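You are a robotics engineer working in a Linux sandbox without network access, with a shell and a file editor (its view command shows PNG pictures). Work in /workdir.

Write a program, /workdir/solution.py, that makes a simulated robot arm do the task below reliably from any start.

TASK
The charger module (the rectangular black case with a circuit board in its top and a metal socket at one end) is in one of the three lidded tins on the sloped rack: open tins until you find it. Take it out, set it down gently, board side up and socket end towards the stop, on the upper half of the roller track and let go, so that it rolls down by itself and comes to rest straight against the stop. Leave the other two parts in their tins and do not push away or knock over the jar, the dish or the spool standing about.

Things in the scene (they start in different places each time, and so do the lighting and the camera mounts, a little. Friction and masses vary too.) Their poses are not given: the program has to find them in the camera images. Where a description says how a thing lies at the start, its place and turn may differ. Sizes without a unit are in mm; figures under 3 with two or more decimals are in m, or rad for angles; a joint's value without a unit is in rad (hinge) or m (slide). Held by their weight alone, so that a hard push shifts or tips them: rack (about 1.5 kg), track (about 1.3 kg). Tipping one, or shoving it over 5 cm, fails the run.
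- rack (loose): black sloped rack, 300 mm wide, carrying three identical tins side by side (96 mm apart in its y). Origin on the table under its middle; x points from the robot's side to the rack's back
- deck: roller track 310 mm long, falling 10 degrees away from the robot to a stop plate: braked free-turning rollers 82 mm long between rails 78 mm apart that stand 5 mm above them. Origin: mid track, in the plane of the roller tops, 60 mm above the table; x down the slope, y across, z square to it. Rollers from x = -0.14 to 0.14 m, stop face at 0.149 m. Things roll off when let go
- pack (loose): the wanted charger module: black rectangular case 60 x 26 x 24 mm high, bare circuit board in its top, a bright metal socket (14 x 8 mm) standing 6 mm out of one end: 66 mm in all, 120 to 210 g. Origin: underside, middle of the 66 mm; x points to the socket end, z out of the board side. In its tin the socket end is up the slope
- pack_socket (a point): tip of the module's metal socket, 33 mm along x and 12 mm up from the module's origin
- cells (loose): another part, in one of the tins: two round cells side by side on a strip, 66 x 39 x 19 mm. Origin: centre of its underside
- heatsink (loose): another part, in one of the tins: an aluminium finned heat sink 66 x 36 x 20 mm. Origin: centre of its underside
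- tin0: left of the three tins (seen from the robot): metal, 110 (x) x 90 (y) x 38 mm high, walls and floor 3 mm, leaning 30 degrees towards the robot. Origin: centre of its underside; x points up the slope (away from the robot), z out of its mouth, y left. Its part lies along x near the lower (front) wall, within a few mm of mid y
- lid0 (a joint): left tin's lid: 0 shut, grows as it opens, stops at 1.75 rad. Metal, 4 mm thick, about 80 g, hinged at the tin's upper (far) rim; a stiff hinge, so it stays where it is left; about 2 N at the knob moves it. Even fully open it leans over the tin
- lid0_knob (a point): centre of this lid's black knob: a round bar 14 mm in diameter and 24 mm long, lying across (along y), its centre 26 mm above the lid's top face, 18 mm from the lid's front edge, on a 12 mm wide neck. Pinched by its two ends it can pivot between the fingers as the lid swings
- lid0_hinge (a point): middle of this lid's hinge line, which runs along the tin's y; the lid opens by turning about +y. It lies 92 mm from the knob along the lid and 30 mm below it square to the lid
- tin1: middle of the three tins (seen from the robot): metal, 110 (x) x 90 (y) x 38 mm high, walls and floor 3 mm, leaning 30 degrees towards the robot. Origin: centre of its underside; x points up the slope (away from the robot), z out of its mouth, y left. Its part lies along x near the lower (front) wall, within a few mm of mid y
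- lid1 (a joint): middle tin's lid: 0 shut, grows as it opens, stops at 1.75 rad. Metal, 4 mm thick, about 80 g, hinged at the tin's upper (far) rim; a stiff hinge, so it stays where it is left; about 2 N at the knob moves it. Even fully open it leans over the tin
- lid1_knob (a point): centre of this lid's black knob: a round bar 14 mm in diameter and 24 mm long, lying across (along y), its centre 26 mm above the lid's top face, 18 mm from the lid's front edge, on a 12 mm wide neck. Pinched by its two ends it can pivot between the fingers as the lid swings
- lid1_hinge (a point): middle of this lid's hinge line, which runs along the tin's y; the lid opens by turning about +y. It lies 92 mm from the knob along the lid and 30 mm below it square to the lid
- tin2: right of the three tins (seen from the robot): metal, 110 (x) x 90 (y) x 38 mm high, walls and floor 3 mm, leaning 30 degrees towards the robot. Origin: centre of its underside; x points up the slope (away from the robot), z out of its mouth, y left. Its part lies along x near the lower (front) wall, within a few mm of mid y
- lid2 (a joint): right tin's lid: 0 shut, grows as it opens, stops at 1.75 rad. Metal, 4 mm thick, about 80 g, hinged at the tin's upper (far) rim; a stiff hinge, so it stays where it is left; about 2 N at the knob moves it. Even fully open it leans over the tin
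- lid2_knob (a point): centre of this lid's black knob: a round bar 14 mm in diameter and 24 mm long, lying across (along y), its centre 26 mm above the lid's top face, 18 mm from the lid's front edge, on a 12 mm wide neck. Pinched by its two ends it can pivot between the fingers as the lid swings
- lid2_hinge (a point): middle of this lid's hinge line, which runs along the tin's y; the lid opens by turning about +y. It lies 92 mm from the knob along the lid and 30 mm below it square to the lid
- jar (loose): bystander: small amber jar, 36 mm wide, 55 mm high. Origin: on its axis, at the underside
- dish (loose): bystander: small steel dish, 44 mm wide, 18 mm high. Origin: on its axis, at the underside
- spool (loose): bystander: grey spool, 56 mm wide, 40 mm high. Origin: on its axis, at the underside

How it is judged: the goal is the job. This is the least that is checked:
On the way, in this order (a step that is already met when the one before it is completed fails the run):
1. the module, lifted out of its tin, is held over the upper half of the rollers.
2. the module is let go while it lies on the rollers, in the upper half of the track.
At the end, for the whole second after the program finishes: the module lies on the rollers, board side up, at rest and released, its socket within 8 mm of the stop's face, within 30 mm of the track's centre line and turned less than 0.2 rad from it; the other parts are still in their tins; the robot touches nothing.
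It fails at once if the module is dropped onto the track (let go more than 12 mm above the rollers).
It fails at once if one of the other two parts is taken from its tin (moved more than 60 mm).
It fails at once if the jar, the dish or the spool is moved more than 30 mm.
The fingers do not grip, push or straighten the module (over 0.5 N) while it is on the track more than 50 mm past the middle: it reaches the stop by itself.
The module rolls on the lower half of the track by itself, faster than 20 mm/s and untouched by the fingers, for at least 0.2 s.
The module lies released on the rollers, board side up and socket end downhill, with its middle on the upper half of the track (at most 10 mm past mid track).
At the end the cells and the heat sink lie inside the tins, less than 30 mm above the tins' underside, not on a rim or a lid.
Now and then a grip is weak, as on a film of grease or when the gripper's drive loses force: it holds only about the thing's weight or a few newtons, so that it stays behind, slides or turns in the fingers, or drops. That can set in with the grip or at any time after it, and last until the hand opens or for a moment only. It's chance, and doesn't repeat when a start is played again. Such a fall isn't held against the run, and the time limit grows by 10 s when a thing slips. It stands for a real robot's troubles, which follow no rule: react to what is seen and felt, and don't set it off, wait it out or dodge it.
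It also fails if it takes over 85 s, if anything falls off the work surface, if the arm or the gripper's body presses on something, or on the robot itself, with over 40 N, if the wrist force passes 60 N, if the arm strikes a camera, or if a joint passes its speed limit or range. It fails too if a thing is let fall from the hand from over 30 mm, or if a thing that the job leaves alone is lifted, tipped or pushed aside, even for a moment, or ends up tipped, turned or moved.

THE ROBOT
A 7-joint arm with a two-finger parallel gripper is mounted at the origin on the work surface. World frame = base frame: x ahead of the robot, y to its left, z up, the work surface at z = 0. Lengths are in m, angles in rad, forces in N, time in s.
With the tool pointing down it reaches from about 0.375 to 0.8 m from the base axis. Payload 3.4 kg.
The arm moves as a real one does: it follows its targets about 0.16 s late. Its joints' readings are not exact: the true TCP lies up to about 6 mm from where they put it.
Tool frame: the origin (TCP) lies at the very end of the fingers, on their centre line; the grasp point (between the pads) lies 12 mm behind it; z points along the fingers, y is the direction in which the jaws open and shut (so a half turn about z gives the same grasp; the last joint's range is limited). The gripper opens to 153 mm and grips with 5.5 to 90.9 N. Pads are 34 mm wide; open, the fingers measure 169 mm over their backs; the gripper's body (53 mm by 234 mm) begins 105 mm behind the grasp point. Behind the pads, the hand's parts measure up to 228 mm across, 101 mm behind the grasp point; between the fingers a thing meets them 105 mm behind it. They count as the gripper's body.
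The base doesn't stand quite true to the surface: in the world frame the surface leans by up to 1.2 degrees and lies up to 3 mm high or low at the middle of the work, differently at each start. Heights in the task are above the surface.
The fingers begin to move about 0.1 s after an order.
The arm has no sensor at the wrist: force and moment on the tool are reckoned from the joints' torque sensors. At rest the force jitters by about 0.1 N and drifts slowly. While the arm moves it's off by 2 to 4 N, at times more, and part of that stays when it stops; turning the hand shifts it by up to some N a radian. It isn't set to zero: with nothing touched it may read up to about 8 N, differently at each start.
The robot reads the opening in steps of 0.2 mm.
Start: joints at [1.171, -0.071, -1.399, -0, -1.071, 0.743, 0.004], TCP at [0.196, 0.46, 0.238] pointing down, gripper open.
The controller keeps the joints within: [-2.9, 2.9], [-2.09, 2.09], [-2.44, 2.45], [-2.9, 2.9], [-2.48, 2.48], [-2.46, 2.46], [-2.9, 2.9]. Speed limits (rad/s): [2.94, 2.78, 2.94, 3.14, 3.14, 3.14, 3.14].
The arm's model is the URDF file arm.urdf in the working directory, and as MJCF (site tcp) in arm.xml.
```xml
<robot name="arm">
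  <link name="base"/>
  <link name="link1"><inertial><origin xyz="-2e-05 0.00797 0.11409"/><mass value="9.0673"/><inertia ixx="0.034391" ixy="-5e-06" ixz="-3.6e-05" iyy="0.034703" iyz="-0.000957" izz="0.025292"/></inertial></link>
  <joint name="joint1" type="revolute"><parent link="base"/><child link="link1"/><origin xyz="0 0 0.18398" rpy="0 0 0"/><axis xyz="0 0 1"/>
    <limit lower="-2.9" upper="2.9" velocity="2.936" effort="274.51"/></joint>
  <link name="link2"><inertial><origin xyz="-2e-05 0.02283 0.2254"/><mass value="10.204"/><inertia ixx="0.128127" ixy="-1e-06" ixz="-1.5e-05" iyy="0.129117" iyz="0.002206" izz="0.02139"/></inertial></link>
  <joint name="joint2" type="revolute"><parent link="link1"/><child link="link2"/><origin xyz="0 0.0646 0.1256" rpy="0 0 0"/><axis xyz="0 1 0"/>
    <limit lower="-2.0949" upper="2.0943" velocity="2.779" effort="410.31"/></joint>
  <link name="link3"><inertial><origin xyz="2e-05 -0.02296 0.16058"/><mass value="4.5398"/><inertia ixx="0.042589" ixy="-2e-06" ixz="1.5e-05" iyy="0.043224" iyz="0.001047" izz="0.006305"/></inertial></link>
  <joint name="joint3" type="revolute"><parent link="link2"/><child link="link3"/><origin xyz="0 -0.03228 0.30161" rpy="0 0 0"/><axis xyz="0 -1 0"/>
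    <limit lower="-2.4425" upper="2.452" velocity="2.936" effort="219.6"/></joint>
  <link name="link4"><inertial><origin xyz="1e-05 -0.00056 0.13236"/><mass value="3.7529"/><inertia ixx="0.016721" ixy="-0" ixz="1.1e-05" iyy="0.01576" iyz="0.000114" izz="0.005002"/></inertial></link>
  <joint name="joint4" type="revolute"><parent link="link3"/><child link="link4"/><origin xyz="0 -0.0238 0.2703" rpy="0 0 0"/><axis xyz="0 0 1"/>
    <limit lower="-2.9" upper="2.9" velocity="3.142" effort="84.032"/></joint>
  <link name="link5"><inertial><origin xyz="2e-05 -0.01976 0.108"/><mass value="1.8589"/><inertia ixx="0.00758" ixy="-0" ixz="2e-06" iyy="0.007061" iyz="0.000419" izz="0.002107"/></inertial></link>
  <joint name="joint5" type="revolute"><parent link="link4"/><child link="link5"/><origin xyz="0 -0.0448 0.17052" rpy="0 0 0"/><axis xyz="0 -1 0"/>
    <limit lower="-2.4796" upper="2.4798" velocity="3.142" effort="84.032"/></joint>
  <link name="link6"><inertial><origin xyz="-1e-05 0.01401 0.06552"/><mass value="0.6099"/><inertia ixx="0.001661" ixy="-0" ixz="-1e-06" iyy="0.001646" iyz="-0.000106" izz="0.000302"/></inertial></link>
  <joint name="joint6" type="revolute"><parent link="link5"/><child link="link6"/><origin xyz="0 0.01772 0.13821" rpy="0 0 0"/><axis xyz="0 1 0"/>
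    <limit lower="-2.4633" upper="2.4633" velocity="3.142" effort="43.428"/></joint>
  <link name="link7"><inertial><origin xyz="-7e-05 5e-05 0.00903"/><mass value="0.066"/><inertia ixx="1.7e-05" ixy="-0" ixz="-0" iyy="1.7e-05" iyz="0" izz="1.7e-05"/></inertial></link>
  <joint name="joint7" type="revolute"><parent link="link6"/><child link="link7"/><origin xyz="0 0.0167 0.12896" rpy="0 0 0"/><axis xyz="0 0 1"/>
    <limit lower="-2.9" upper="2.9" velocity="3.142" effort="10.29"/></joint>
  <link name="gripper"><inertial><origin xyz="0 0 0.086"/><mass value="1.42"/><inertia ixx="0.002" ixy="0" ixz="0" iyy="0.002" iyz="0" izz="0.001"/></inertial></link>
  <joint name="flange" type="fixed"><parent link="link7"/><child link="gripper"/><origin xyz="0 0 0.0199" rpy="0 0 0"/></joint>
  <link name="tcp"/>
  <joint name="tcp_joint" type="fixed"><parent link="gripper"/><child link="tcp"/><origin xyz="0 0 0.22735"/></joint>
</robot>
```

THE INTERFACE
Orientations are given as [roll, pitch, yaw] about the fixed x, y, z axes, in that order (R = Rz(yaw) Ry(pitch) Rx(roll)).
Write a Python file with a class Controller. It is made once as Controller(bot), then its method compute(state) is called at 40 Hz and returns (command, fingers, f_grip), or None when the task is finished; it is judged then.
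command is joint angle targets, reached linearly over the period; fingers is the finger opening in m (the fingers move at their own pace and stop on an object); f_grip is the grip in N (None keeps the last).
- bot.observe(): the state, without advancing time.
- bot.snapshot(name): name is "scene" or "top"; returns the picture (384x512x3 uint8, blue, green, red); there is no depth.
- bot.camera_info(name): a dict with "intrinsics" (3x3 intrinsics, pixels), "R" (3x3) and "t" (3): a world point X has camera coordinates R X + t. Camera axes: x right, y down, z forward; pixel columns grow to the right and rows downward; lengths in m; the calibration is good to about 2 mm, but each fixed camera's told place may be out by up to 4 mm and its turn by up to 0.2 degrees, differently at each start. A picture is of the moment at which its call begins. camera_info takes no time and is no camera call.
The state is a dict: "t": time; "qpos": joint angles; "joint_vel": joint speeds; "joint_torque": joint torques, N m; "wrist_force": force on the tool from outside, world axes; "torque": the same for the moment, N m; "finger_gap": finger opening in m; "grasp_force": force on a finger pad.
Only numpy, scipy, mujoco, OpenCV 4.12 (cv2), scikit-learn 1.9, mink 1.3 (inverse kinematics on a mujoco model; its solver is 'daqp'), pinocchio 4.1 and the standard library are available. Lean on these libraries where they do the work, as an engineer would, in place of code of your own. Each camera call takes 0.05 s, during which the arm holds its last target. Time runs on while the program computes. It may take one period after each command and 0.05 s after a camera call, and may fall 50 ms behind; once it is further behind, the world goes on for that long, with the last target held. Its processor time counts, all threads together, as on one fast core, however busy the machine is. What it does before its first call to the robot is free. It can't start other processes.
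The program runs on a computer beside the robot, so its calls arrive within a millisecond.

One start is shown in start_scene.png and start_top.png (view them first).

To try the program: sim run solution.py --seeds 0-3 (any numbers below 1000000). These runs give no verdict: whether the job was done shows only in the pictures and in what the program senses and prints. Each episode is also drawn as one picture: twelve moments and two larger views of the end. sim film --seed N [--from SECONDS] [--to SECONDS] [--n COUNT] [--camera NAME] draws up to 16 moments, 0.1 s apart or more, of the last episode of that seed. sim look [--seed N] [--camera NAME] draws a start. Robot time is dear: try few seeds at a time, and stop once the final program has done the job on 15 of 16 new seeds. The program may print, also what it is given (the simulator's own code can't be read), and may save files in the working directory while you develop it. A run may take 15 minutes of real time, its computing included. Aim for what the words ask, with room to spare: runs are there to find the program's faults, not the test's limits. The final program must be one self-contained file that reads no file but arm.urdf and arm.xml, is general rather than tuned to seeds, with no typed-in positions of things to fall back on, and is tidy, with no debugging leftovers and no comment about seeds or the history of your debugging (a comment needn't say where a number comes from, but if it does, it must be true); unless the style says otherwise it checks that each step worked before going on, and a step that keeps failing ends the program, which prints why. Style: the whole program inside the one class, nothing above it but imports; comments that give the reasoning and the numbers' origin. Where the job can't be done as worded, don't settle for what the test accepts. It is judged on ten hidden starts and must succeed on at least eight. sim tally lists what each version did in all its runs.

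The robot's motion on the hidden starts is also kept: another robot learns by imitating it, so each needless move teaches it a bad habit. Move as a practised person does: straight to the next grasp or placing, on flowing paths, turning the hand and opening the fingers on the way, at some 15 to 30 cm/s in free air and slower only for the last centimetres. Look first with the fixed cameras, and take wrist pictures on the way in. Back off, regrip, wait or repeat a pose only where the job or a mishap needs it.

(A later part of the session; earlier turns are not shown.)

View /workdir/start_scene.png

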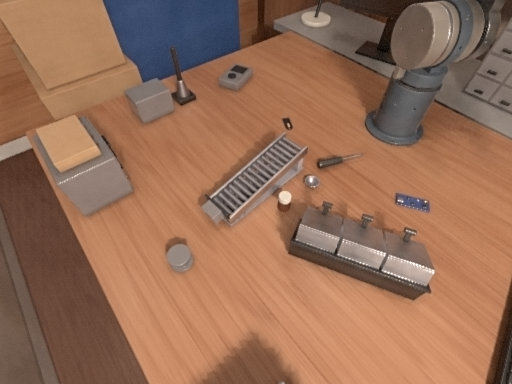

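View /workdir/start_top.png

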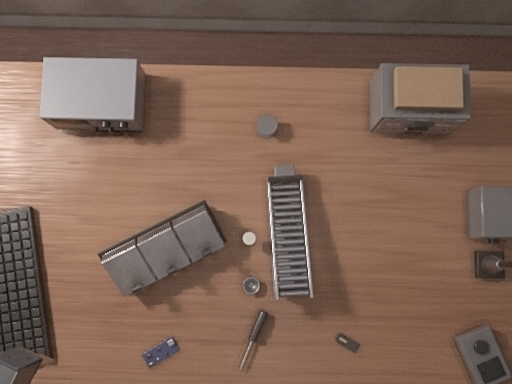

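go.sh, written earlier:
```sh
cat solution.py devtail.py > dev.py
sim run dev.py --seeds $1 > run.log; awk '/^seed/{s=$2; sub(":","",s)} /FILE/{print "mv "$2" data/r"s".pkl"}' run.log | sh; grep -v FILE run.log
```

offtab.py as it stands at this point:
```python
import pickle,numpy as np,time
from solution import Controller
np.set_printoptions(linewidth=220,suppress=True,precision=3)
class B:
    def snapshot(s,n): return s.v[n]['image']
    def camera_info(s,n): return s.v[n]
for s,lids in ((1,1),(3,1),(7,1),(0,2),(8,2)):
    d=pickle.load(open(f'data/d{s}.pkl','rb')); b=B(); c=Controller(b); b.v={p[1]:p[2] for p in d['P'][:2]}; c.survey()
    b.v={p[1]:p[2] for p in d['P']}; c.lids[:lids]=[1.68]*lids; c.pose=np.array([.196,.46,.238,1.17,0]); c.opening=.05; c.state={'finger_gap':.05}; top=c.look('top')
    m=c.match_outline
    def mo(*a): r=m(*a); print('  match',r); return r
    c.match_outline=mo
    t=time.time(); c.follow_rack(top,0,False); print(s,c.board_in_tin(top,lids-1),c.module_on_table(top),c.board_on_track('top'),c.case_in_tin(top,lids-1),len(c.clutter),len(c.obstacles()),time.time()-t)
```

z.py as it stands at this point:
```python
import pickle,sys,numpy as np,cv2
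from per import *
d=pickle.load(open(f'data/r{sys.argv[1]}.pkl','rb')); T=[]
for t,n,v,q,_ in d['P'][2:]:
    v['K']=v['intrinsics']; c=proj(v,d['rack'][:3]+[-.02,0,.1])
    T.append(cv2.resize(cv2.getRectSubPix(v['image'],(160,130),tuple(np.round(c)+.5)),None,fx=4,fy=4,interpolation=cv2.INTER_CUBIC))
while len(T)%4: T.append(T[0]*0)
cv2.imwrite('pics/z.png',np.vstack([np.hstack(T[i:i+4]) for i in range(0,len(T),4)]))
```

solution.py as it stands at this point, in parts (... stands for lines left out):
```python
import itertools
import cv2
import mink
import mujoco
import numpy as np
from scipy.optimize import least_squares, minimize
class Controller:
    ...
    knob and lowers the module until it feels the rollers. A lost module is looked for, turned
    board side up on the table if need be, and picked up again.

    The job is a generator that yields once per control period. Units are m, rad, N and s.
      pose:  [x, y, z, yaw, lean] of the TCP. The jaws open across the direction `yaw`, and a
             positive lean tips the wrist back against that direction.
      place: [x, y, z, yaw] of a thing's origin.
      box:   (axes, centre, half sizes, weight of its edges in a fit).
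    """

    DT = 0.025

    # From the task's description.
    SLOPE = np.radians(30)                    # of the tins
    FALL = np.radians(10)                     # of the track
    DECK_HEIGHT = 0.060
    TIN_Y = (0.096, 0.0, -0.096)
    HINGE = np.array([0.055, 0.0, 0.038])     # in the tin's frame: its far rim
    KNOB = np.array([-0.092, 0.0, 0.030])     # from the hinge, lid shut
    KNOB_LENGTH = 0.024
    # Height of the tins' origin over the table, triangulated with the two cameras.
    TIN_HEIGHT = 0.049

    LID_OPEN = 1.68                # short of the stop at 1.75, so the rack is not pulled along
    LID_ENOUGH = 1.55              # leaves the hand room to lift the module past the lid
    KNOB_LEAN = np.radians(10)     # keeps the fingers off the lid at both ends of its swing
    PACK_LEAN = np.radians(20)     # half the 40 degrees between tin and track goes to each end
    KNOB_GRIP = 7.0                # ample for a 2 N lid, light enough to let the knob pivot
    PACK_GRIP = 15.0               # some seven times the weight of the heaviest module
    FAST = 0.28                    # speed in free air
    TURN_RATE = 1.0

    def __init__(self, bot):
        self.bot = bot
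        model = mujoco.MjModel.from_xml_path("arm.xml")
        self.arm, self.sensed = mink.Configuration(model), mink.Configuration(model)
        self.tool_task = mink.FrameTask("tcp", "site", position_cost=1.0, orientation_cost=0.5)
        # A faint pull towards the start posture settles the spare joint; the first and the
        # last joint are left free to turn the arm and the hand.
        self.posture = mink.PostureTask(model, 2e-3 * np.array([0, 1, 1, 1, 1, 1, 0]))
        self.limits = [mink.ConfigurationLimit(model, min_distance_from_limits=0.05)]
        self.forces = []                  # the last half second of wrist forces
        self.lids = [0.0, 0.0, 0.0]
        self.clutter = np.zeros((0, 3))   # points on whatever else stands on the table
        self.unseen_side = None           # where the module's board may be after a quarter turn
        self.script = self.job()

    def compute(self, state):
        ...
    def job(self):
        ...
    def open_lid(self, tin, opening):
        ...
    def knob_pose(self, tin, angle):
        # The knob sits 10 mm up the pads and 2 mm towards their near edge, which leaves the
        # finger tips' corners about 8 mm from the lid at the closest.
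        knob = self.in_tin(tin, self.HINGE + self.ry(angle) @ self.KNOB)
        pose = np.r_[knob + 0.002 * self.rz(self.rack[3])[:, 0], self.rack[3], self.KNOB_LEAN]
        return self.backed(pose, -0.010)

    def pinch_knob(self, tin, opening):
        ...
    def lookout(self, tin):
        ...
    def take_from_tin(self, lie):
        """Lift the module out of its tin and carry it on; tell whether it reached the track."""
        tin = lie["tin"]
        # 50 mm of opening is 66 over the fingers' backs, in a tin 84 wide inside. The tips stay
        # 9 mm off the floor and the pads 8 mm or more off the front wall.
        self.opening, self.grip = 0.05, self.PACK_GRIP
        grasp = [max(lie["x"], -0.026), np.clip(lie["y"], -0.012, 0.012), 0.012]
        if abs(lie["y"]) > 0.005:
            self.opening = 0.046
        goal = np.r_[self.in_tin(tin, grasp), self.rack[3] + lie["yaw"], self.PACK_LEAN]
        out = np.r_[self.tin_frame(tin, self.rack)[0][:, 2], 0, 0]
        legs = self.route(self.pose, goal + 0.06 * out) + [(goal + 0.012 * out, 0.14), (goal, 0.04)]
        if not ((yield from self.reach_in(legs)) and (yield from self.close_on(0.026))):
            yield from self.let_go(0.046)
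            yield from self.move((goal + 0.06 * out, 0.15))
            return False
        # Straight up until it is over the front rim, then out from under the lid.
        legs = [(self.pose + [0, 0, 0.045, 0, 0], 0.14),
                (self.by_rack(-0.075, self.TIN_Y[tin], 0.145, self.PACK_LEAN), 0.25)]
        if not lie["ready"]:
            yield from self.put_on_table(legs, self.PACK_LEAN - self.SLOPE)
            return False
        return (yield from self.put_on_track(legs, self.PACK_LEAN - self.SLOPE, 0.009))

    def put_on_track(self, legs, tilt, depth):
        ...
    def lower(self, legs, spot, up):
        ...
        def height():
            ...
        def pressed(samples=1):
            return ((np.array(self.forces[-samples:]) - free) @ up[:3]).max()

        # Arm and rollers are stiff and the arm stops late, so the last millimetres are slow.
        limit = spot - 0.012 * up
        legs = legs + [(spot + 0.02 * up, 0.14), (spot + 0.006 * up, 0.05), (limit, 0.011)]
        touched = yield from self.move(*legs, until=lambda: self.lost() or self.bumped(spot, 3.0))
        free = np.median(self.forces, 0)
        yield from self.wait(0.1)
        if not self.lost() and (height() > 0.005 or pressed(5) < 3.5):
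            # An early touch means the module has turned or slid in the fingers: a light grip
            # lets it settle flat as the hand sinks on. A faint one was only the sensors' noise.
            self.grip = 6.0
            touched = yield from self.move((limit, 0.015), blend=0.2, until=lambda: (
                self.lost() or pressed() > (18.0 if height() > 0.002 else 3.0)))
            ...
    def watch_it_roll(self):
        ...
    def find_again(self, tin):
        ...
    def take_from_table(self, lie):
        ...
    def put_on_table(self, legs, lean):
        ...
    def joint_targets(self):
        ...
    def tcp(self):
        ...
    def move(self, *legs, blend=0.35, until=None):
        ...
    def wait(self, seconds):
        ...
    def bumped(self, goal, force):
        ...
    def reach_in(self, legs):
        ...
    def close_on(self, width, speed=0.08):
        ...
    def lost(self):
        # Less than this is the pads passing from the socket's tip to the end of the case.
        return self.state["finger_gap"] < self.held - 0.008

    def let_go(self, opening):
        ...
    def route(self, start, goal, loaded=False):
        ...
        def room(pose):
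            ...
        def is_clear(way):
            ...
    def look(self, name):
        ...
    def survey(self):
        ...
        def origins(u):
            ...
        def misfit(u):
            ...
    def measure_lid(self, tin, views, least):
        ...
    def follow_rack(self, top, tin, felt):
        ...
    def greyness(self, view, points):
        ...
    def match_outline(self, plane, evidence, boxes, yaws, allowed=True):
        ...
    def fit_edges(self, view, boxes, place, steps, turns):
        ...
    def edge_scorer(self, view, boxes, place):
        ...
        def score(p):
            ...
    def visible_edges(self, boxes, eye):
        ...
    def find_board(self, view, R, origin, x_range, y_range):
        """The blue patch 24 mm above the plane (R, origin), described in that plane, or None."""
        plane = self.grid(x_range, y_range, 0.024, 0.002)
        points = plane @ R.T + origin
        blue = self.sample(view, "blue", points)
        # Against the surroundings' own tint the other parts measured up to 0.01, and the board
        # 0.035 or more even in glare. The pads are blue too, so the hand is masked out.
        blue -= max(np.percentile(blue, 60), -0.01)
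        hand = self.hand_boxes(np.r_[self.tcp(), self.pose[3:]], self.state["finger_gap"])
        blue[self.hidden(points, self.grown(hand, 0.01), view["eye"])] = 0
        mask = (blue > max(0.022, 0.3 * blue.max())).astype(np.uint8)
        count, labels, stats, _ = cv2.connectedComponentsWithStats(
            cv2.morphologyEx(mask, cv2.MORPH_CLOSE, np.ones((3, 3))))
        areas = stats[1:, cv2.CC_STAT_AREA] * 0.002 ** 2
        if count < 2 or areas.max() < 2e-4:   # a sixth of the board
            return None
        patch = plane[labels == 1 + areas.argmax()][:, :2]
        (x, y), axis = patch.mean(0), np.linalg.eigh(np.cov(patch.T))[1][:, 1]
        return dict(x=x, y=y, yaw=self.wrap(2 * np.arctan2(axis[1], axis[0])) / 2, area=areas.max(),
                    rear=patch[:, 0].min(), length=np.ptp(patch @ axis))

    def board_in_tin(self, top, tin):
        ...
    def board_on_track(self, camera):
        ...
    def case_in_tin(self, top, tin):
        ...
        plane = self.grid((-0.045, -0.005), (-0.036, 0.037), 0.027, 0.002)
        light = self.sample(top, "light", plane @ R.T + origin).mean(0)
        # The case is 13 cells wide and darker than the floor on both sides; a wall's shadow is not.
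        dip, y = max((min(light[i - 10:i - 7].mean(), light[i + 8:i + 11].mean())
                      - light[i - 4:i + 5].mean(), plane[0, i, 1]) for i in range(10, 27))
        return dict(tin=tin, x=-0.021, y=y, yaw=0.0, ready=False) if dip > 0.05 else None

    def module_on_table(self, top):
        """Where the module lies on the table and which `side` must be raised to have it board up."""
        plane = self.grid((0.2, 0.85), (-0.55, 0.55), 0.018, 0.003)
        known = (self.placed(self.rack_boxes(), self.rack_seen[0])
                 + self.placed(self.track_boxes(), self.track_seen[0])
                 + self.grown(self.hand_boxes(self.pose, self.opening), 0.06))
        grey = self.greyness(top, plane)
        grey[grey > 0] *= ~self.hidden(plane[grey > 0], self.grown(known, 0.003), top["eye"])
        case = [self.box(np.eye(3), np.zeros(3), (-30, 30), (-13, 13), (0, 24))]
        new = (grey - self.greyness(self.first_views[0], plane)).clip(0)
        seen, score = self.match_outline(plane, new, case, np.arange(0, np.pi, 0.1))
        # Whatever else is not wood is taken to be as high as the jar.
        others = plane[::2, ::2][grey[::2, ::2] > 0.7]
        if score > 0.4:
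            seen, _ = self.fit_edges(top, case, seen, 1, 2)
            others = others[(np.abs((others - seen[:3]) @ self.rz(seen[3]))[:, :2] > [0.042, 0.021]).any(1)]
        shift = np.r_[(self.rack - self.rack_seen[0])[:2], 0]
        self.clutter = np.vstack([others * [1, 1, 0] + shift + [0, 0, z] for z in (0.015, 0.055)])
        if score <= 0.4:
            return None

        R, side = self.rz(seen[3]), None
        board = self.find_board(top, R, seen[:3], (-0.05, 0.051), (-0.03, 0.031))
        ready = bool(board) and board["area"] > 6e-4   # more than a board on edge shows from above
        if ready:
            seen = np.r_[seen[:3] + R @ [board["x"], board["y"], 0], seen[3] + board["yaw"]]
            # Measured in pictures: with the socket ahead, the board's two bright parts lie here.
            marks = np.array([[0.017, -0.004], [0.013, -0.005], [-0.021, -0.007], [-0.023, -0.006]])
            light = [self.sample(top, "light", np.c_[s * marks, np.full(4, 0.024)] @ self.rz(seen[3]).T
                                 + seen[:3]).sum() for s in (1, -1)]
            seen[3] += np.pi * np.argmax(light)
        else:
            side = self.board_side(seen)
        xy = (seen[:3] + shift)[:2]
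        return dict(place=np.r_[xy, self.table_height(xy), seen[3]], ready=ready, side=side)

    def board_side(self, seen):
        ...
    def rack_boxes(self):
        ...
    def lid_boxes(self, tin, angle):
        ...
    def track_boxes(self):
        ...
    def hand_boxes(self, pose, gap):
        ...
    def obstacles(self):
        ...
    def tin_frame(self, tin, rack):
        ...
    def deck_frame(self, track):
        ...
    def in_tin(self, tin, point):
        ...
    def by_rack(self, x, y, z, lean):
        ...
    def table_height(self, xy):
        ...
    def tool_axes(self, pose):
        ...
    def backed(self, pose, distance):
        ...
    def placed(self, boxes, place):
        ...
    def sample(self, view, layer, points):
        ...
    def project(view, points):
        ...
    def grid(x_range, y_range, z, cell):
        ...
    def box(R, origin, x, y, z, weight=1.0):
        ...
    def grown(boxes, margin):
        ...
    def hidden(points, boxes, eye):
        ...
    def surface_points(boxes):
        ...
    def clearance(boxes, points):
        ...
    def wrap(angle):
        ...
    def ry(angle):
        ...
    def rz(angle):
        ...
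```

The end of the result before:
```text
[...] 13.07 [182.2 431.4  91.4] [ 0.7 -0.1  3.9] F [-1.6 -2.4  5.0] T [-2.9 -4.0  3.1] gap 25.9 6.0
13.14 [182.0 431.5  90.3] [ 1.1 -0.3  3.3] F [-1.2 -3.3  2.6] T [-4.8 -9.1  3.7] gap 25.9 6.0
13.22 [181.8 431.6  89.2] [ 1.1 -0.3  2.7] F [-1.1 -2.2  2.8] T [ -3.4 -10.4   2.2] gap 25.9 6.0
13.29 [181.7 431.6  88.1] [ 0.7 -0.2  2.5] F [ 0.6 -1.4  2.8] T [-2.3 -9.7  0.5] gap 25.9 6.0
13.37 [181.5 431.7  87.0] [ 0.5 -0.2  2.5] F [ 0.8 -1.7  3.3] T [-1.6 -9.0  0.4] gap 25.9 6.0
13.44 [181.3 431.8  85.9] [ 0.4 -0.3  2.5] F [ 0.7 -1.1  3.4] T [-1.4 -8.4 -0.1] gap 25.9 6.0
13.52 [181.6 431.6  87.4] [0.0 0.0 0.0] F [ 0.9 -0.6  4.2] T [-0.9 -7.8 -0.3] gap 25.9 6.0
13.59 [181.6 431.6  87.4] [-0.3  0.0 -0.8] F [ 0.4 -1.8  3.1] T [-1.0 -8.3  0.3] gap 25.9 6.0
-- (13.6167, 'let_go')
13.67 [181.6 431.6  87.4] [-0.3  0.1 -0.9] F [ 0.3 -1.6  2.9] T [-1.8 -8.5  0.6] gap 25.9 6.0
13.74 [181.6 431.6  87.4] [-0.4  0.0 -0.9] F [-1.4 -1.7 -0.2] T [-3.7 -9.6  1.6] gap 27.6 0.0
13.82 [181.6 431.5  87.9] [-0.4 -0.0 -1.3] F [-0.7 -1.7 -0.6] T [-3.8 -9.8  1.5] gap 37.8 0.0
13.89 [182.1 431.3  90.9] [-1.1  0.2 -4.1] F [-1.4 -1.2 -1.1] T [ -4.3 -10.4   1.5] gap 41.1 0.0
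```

```bash
cd /workdir; sed -i 's/18.0 if height() > 0.002 else/18.0 if height() > 0 else/' solution.py; cat >> devtail.py <<'E'
def _F(s,k): return [F[1] for F in FAULT.get(round(s.P[0][2]['t'][0],5),[]) if F[0]==k]
_sv=Controller.survey
def _survey(s):
    _sv(s)
    for d in _F(s,'off'): s.rack[:3]+=d; s.track[:3]+=d; s.table[2]+=d[2]
Controller.survey=_survey
_bt=Controller.board_in_tin
def _board(s,*a):
    r=_bt(s,*a)
    if r and _F(s,'bad'): r['ready']=False
    return r
Controller.board_in_tin=_board
E
sh go.sh 3,7,1 "{3:[('off',[0,0,.006])],7:[('off',[0,0,-.009])],1:[('bad',1)]}"
```

```text
seed 3: ran (15.25 s, 0.25 s of it while the program computed)
  peaks (forces smoothed over 0.04 s; joint_speed as a share of its limit): {'wrist_N': 11.11, 'joint_speed': 0.53}
  printed:
    7.47 measure_lid 1.6
    7.47 board_in_tin tin=0.0 x=-0.023 y=0.0001 yaw=0.0 ready=1.0
    9.30 close_on (True, 0.0259)
    9.30 route [[0.52, 0.07, 0.18], [0.65, 0.12, 0.14]]
    12.53 lower height -1.6 grip 15
    13.65 find_board x=0.1138 y=0.0017 yaw=-0.0132 area=0.0014 rear=0.084 length=0.0581
    13.90 find_board x=0.1139 y=0.0017 yaw=-0.0148 area=0.0014 rear=0.084 length=0.0581
    The module rests against the stop after 13.9 s.
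seed 7: ran (16.49 s, 0.24 s of it while the program computed)
  peaks (forces smoothed over 0.04 s; joint_speed as a share of its limit): {'wrist_N': 21.12, 'joint_speed': 0.45}
  printed:
    7.69 measure_lid 1.68
    7.69 board_in_tin tin=0.0 x=-0.023 y=-0.0014 yaw=0.0 ready=1.0
    9.19 reach_in ('BUMP', np.True_, array([-0.001,  0.001,  0.005,  0.   , -0.   ]))
    9.69 close_on (True, 0.0259)
    13.52 lower height 5.3 grip 6
    14.89 find_board x=0.113 y=0.0029 yaw=-0.012 area=0.0014 rear=0.084 length=0.0581
    15.14 find_board x=0.1131 y=0.003 yaw=-0.0055 area=0.0014 rear=0.084 length=0.0581
    The module rests against the stop after 15.1 s.
seed 1: ran (40.66 s, 0.58 s of it while the program computed)
  peaks (forces smoothed over 0.04 s; joint_speed as a share of its limit): {'wrist_N': 20.51, 'joint_speed': 0.45}
  printed:
    7.68 measure_lid 1.68
    7.68 board_in_tin tin=0.0 x=-0.023 y=0.0025 yaw=0.0 ready=1.0
    9.48 close_on (True, 0.0259)
    12.38 lower height 1.2 grip 6
    16.13 module_on_table place=[ 0.347 -0.183 -0.001  0.497] ready=1.0 side=None
    20.21 close_on (True, 0.066)
    20.21 route [[0.29, -0.27, 0.1], [0.38, -0.29, 0.07]]
    22.96 lower height 0.2 grip 15
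    23.73 route [[0.38, -0.29, 0.13], [0.2, 0.46, 0.24], [0.2, 0.46, 0.24]]
    27.26 module_on_table place=[ 0.386 -0.291 -0.001  0.597] ready=1.0 side=None
    31.81 close_on (True, 0.0259)
    31.81 route [[0.39, -0.29, 0.27], [0.52, 0.25, 0.27], [0.52, 0.25, 0.14]]
    37.31 lower height -3.6 grip 15
    38.76 find_board x=0.109 y=0.0062 yaw=0.0288 area=0.0014 rear=0.08 length=0.0581
    39.01 find_board x=0.1175 y=0.0063 yaw=0.0167 area=0.0014 rear=0.088 length=0.0602
    39.26 find_board x=0.1179 y=0.0063 yaw=0.0129 area=0.0015 rear=0.088 length=0.0601
    The module rests against the stop after 39.3 s.
seed 1 drawn, picture: /workdir/pics/film_58_1.png
seed 3 drawn, picture: /workdir/pics/film_58_3.png
seed 7 drawn, picture: /workdir/pics/film_58_7.png
3 run
```

```bash
cd /workdir; python - <<'E'
s=open('solution.py').read()
a=s.index('    def module_on_table'); b=s.index('        R, side = self.rz(seen[3]), None')
s=s[:a]+'''    def things_on_table(self, top):
        """A grid over the table and how unlike wood each cell is, rack, track and hand left out."""
        plane = self.grid((0.2, 0.85), (-0.55, 0.55), 0.018, 0.003)
        known = (self.placed(self.rack_boxes(), self.rack_seen[0])
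                 + self.placed(self.track_boxes(), self.track_seen[0])
                 + self.grown(self.hand_boxes(self.home, 0.15), 0.03))
        grey = self.greyness(top, plane)
        grey[grey > 0] *= ~self.hidden(plane[grey > 0], self.grown(known, 0.003), top["eye"])
        return plane, grey

    def map_clutter(self, plane, grey):
        """Whatever is not wood is taken to be as high as the jar."""
        xy = plane[::2, ::2][grey[::2, ::2] > 0.7][:, :2] + (self.rack - self.rack_seen[0])[:2]
        self.clutter = np.vstack([np.c_[xy, np.full(len(xy), z)] for z in (0.015, 0.055)])

    def module_on_table(self, top):
        """Where the module lies on the table and which `side` must be raised to have it board up."""
        plane, grey = self.things_on_table(top)
        case = [self.box(np.eye(3), np.zeros(3), (-30, 30), (-13, 13), (0, 24))]
        new = (grey - self.greyness(self.first_views[0], plane)).clip(0)
        seen, score = self.match_outline(plane, new, case, np.arange(0, np.pi, 0.1))
        if score < 0.4:   # a module in plain view scored about 0.7 or more
            return None
        seen, _ = self.fit_edges(top, case, seen, 1, 2)
        beside = (np.abs((plane - seen[:3]) @ self.rz(seen[3]))[..., :2] > [0.042, 0.021]).any(2)
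        self.map_clutter(plane, grey * beside)

'''+s[b:]
s=s.replace("xy = (seen[:3] + shift)[:2]","xy = (seen + self.rack - self.rack_seen[0])[:2]   # from the top camera's frame to the arm's")
s=s.replace('''        if not lie["ready"]:
            yield from self.put_on_table(legs''','''        if not lie["ready"]:   # it lies badly, so it goes by way of the table
            self.map_clutter(*self.things_on_table(self.first_views[0]))
            yield from self.put_on_table(legs''')
s=s.replace('''        self.opening, self.grip = 0.05, self.PACK_GRIP
        grasp = [max(lie["x"], -0.026), np.clip(lie["y"], -0.012, 0.012), 0.012]
        if abs(lie["y"]) > 0.005:
            self.opening = 0.046
''','''        self.opening, self.grip = (0.05 if abs(lie["y"]) < 0.005 else 0.046), self.PACK_GRIP
        grasp = [max(lie["x"], -0.026), np.clip(lie["y"], -0.012, 0.012), 0.012]
''')
s=s.replace('''        # 50 mm of opening is 66 over the fingers' backs, in a tin 84 wide inside. The tips stay
        # 9 mm off the floor and the pads 8 mm or more off the front wall.''','''        # 50 mm of opening is 66 over the fingers' backs, in a tin 84 wide inside; off centre there
        # is less room. The TCP stays 9 mm off the floor and the pads 9 mm off the front wall.''')
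s=s.replace('''      box:   (axes, centre, half sizes, weight of its edges in a fit).
''','''      box:   (axes, centre, half sizes, weight of its edges in a fit).
      lie:   a dict that says where the module lies and whether it is `ready`, that is board up
             and fit to be carried straight to the track.
''')
s=s.replace('''        self.lids = [0.0, 0.0, 0.0]
''','''        self.lids = [0.0, 0.0, 0.0]       # their angles
        self.held = 0.0                   # the finger gap when the last grip closed
''')
s=s.replace("# Less than this is the pads passing from the socket's tip to the end of the case.","# The gap may shrink by 6 mm if a pad slides from the socket's tip to the case.")
s=s.replace("        if count < 2 or areas.max() < 2e-4:   # a sixth of the board","        if count < 2 or areas.max() < 2e-4:   # about a sixth of the board")
s=s.replace("# leaves the\n","")
s=s.replace('''        # The knob sits 10 mm up the pads and 2 mm towards their near edge, which leaves the
        # finger tips' corners about 8 mm from the lid at the closest.''','''        # The knob sits 10 mm up the pads and 2 mm towards their near edge, which keeps the
        # finger tips' corners about 8 mm from the lid at the closest.''')
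open('solution.py','w').write(s)
E
sed -i "s/c.state={'finger_gap':.05}/c.home=c.pose; c.state={'finger_gap':.05,'qpos':np.array([1.171,-.071,-1.399,0,-1.071,.743,0])}/" offtab.py; python offtab.py | grep -v match; sim run solution.py --seeds 100-107
```

```text
1 None {'place': array([ 0.468,  0.011, -0.001,  0.207]), 'ready': False, 'side': array([ 0.205, -0.979, -0.   ])} None None 980 3064 0.18255209922790527
3 None None None {'tin': 0, 'x': -0.021, 'y': np.float64(3.469446951953614e-17), 'yaw': 0.0, 'ready': False} 0 2084 0.1729440689086914
7 None {'place': array([0.47 , 0.225, 0.001, 0.259]), 'ready': np.True_, 'side': None} None None 1060 3144 0.1799483299255371
0 None {'place': array([0.336, 0.186, 0.003, 2.042]), 'ready': False, 'side': array([ 0.891,  0.454, -0.   ])} None None 1536 3732 0.18488121032714844
8 None {'place': array([ 0.538, -0.115, -0.001,  0.667]), 'ready': np.True_, 'side': None} None None 1024 3220 0.1748201847076416
seed 100: ran (24.59 s, 0.24 s of it while the program computed)
  peaks (forces smoothed over 0.04 s; joint_speed as a share of its limit): {'wrist_N': 12.69, 'joint_speed': 0.45}
  printed:
    The module rests against the stop after 23.2 s.
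seed 101: ran (25.0 s, 0.25 s of it while the program computed)
  peaks (forces smoothed over 0.04 s; joint_speed as a share of its limit): {'wrist_N': 12.43, 'joint_speed': 0.48}
  printed:
    The module slipped from the fingers.
    The module rests against the stop after 23.6 s.
seed 102: ran (20.15 s, 0.23 s of it while the program computed)
  peaks (forces smoothed over 0.04 s; joint_speed as a share of its limit): {'wrist_N': 11.58, 'joint_speed': 0.44}
  printed:
    The module rests against the stop after 18.8 s.
seed 103: ran (26.07 s, 0.25 s of it while the program computed)
  peaks (forces smoothed over 0.04 s; joint_speed as a share of its limit): {'wrist_N': 12.89, 'joint_speed': 0.42}
  printed:
    The module rests against the stop after 24.7 s.
seed 104: ran (24.56 s, 0.23 s of it while the program computed)
  peaks (forces smoothed over 0.04 s; joint_speed as a share of its limit): {'wrist_N': 11.63, 'joint_speed': 0.57}
  printed:
    The module rests against the stop after 23.2 s.
seed 105: ran (24.1 s, 0.23 s of it while the program computed)
  peaks (forces smoothed over 0.04 s; joint_speed as a share of its limit): {'wrist_N': 14.3, 'joint_speed': 0.44}
  printed:
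    The module rests against the stop after 22.8 s.
seed 106: ran (16.02 s, 0.24 s of it while the program computed)
  peaks (forces smoothed over 0.04 s; joint_speed as a share of its limit): {'wrist_N': 12.74, 'joint_speed': 0.46}
  printed:
    The module rests against the stop after 14.7 s.
seed 107: ran (25.53 s, 0.26 s of it while the program computed)
  peaks (forces smoothed over 0.04 s; joint_speed as a share of its limit): {'wrist_N': 11.31, 'joint_speed': 0.44}
  printed:
    The module rests against the stop after 24.2 s.
seed 100 drawn, picture: /workdir/pics/film_66_100.png
seed 101 drawn, picture: /workdir/pics/film_66_101.png
seed 102 drawn, picture: /workdir/pics/film_66_102.png
seed 103 drawn, picture: /workdir/pics/film_66_103.png
seed 104 drawn, picture: /workdir/pics/film_66_104.png
seed 105 drawn, picture: /workdir/pics/film_66_105.png
seed 106 drawn, picture: /workdir/pics/film_66_106.png
seed 107 drawn, picture: /workdir/pics/film_66_107.png
8 run
```

```bash
cd /workdir; cat > ends.py <<'E'
import cv2,sys,numpy as np
T=[]
for f in sys.argv[1:]:
    a=cv2.imread(f); t=np.hstack([a[:225,:300].repeat(2,0).repeat(2,1)[40:420,120:540],a[675:][60:440,100:500],a[675:][40:420,720:1140]]); cv2.putText(t,f[-7:-4],(5,30),0,1,(0,255,255),2); T.append(t)
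cv2.imwrite('pics/z.png',np.vstack([np.hstack(T[i:i+2]) for i in range(0,len(T),2)]))
E
python ends.py pics/film_66_10*.png; sim film --seed 101 --from 12.5 --to 23 --n 16
```

View /workdir/pics/z.png

View /workdir/pics/film_66_101.png

```text
picture: /workdir/pics/part_1_101.png
```

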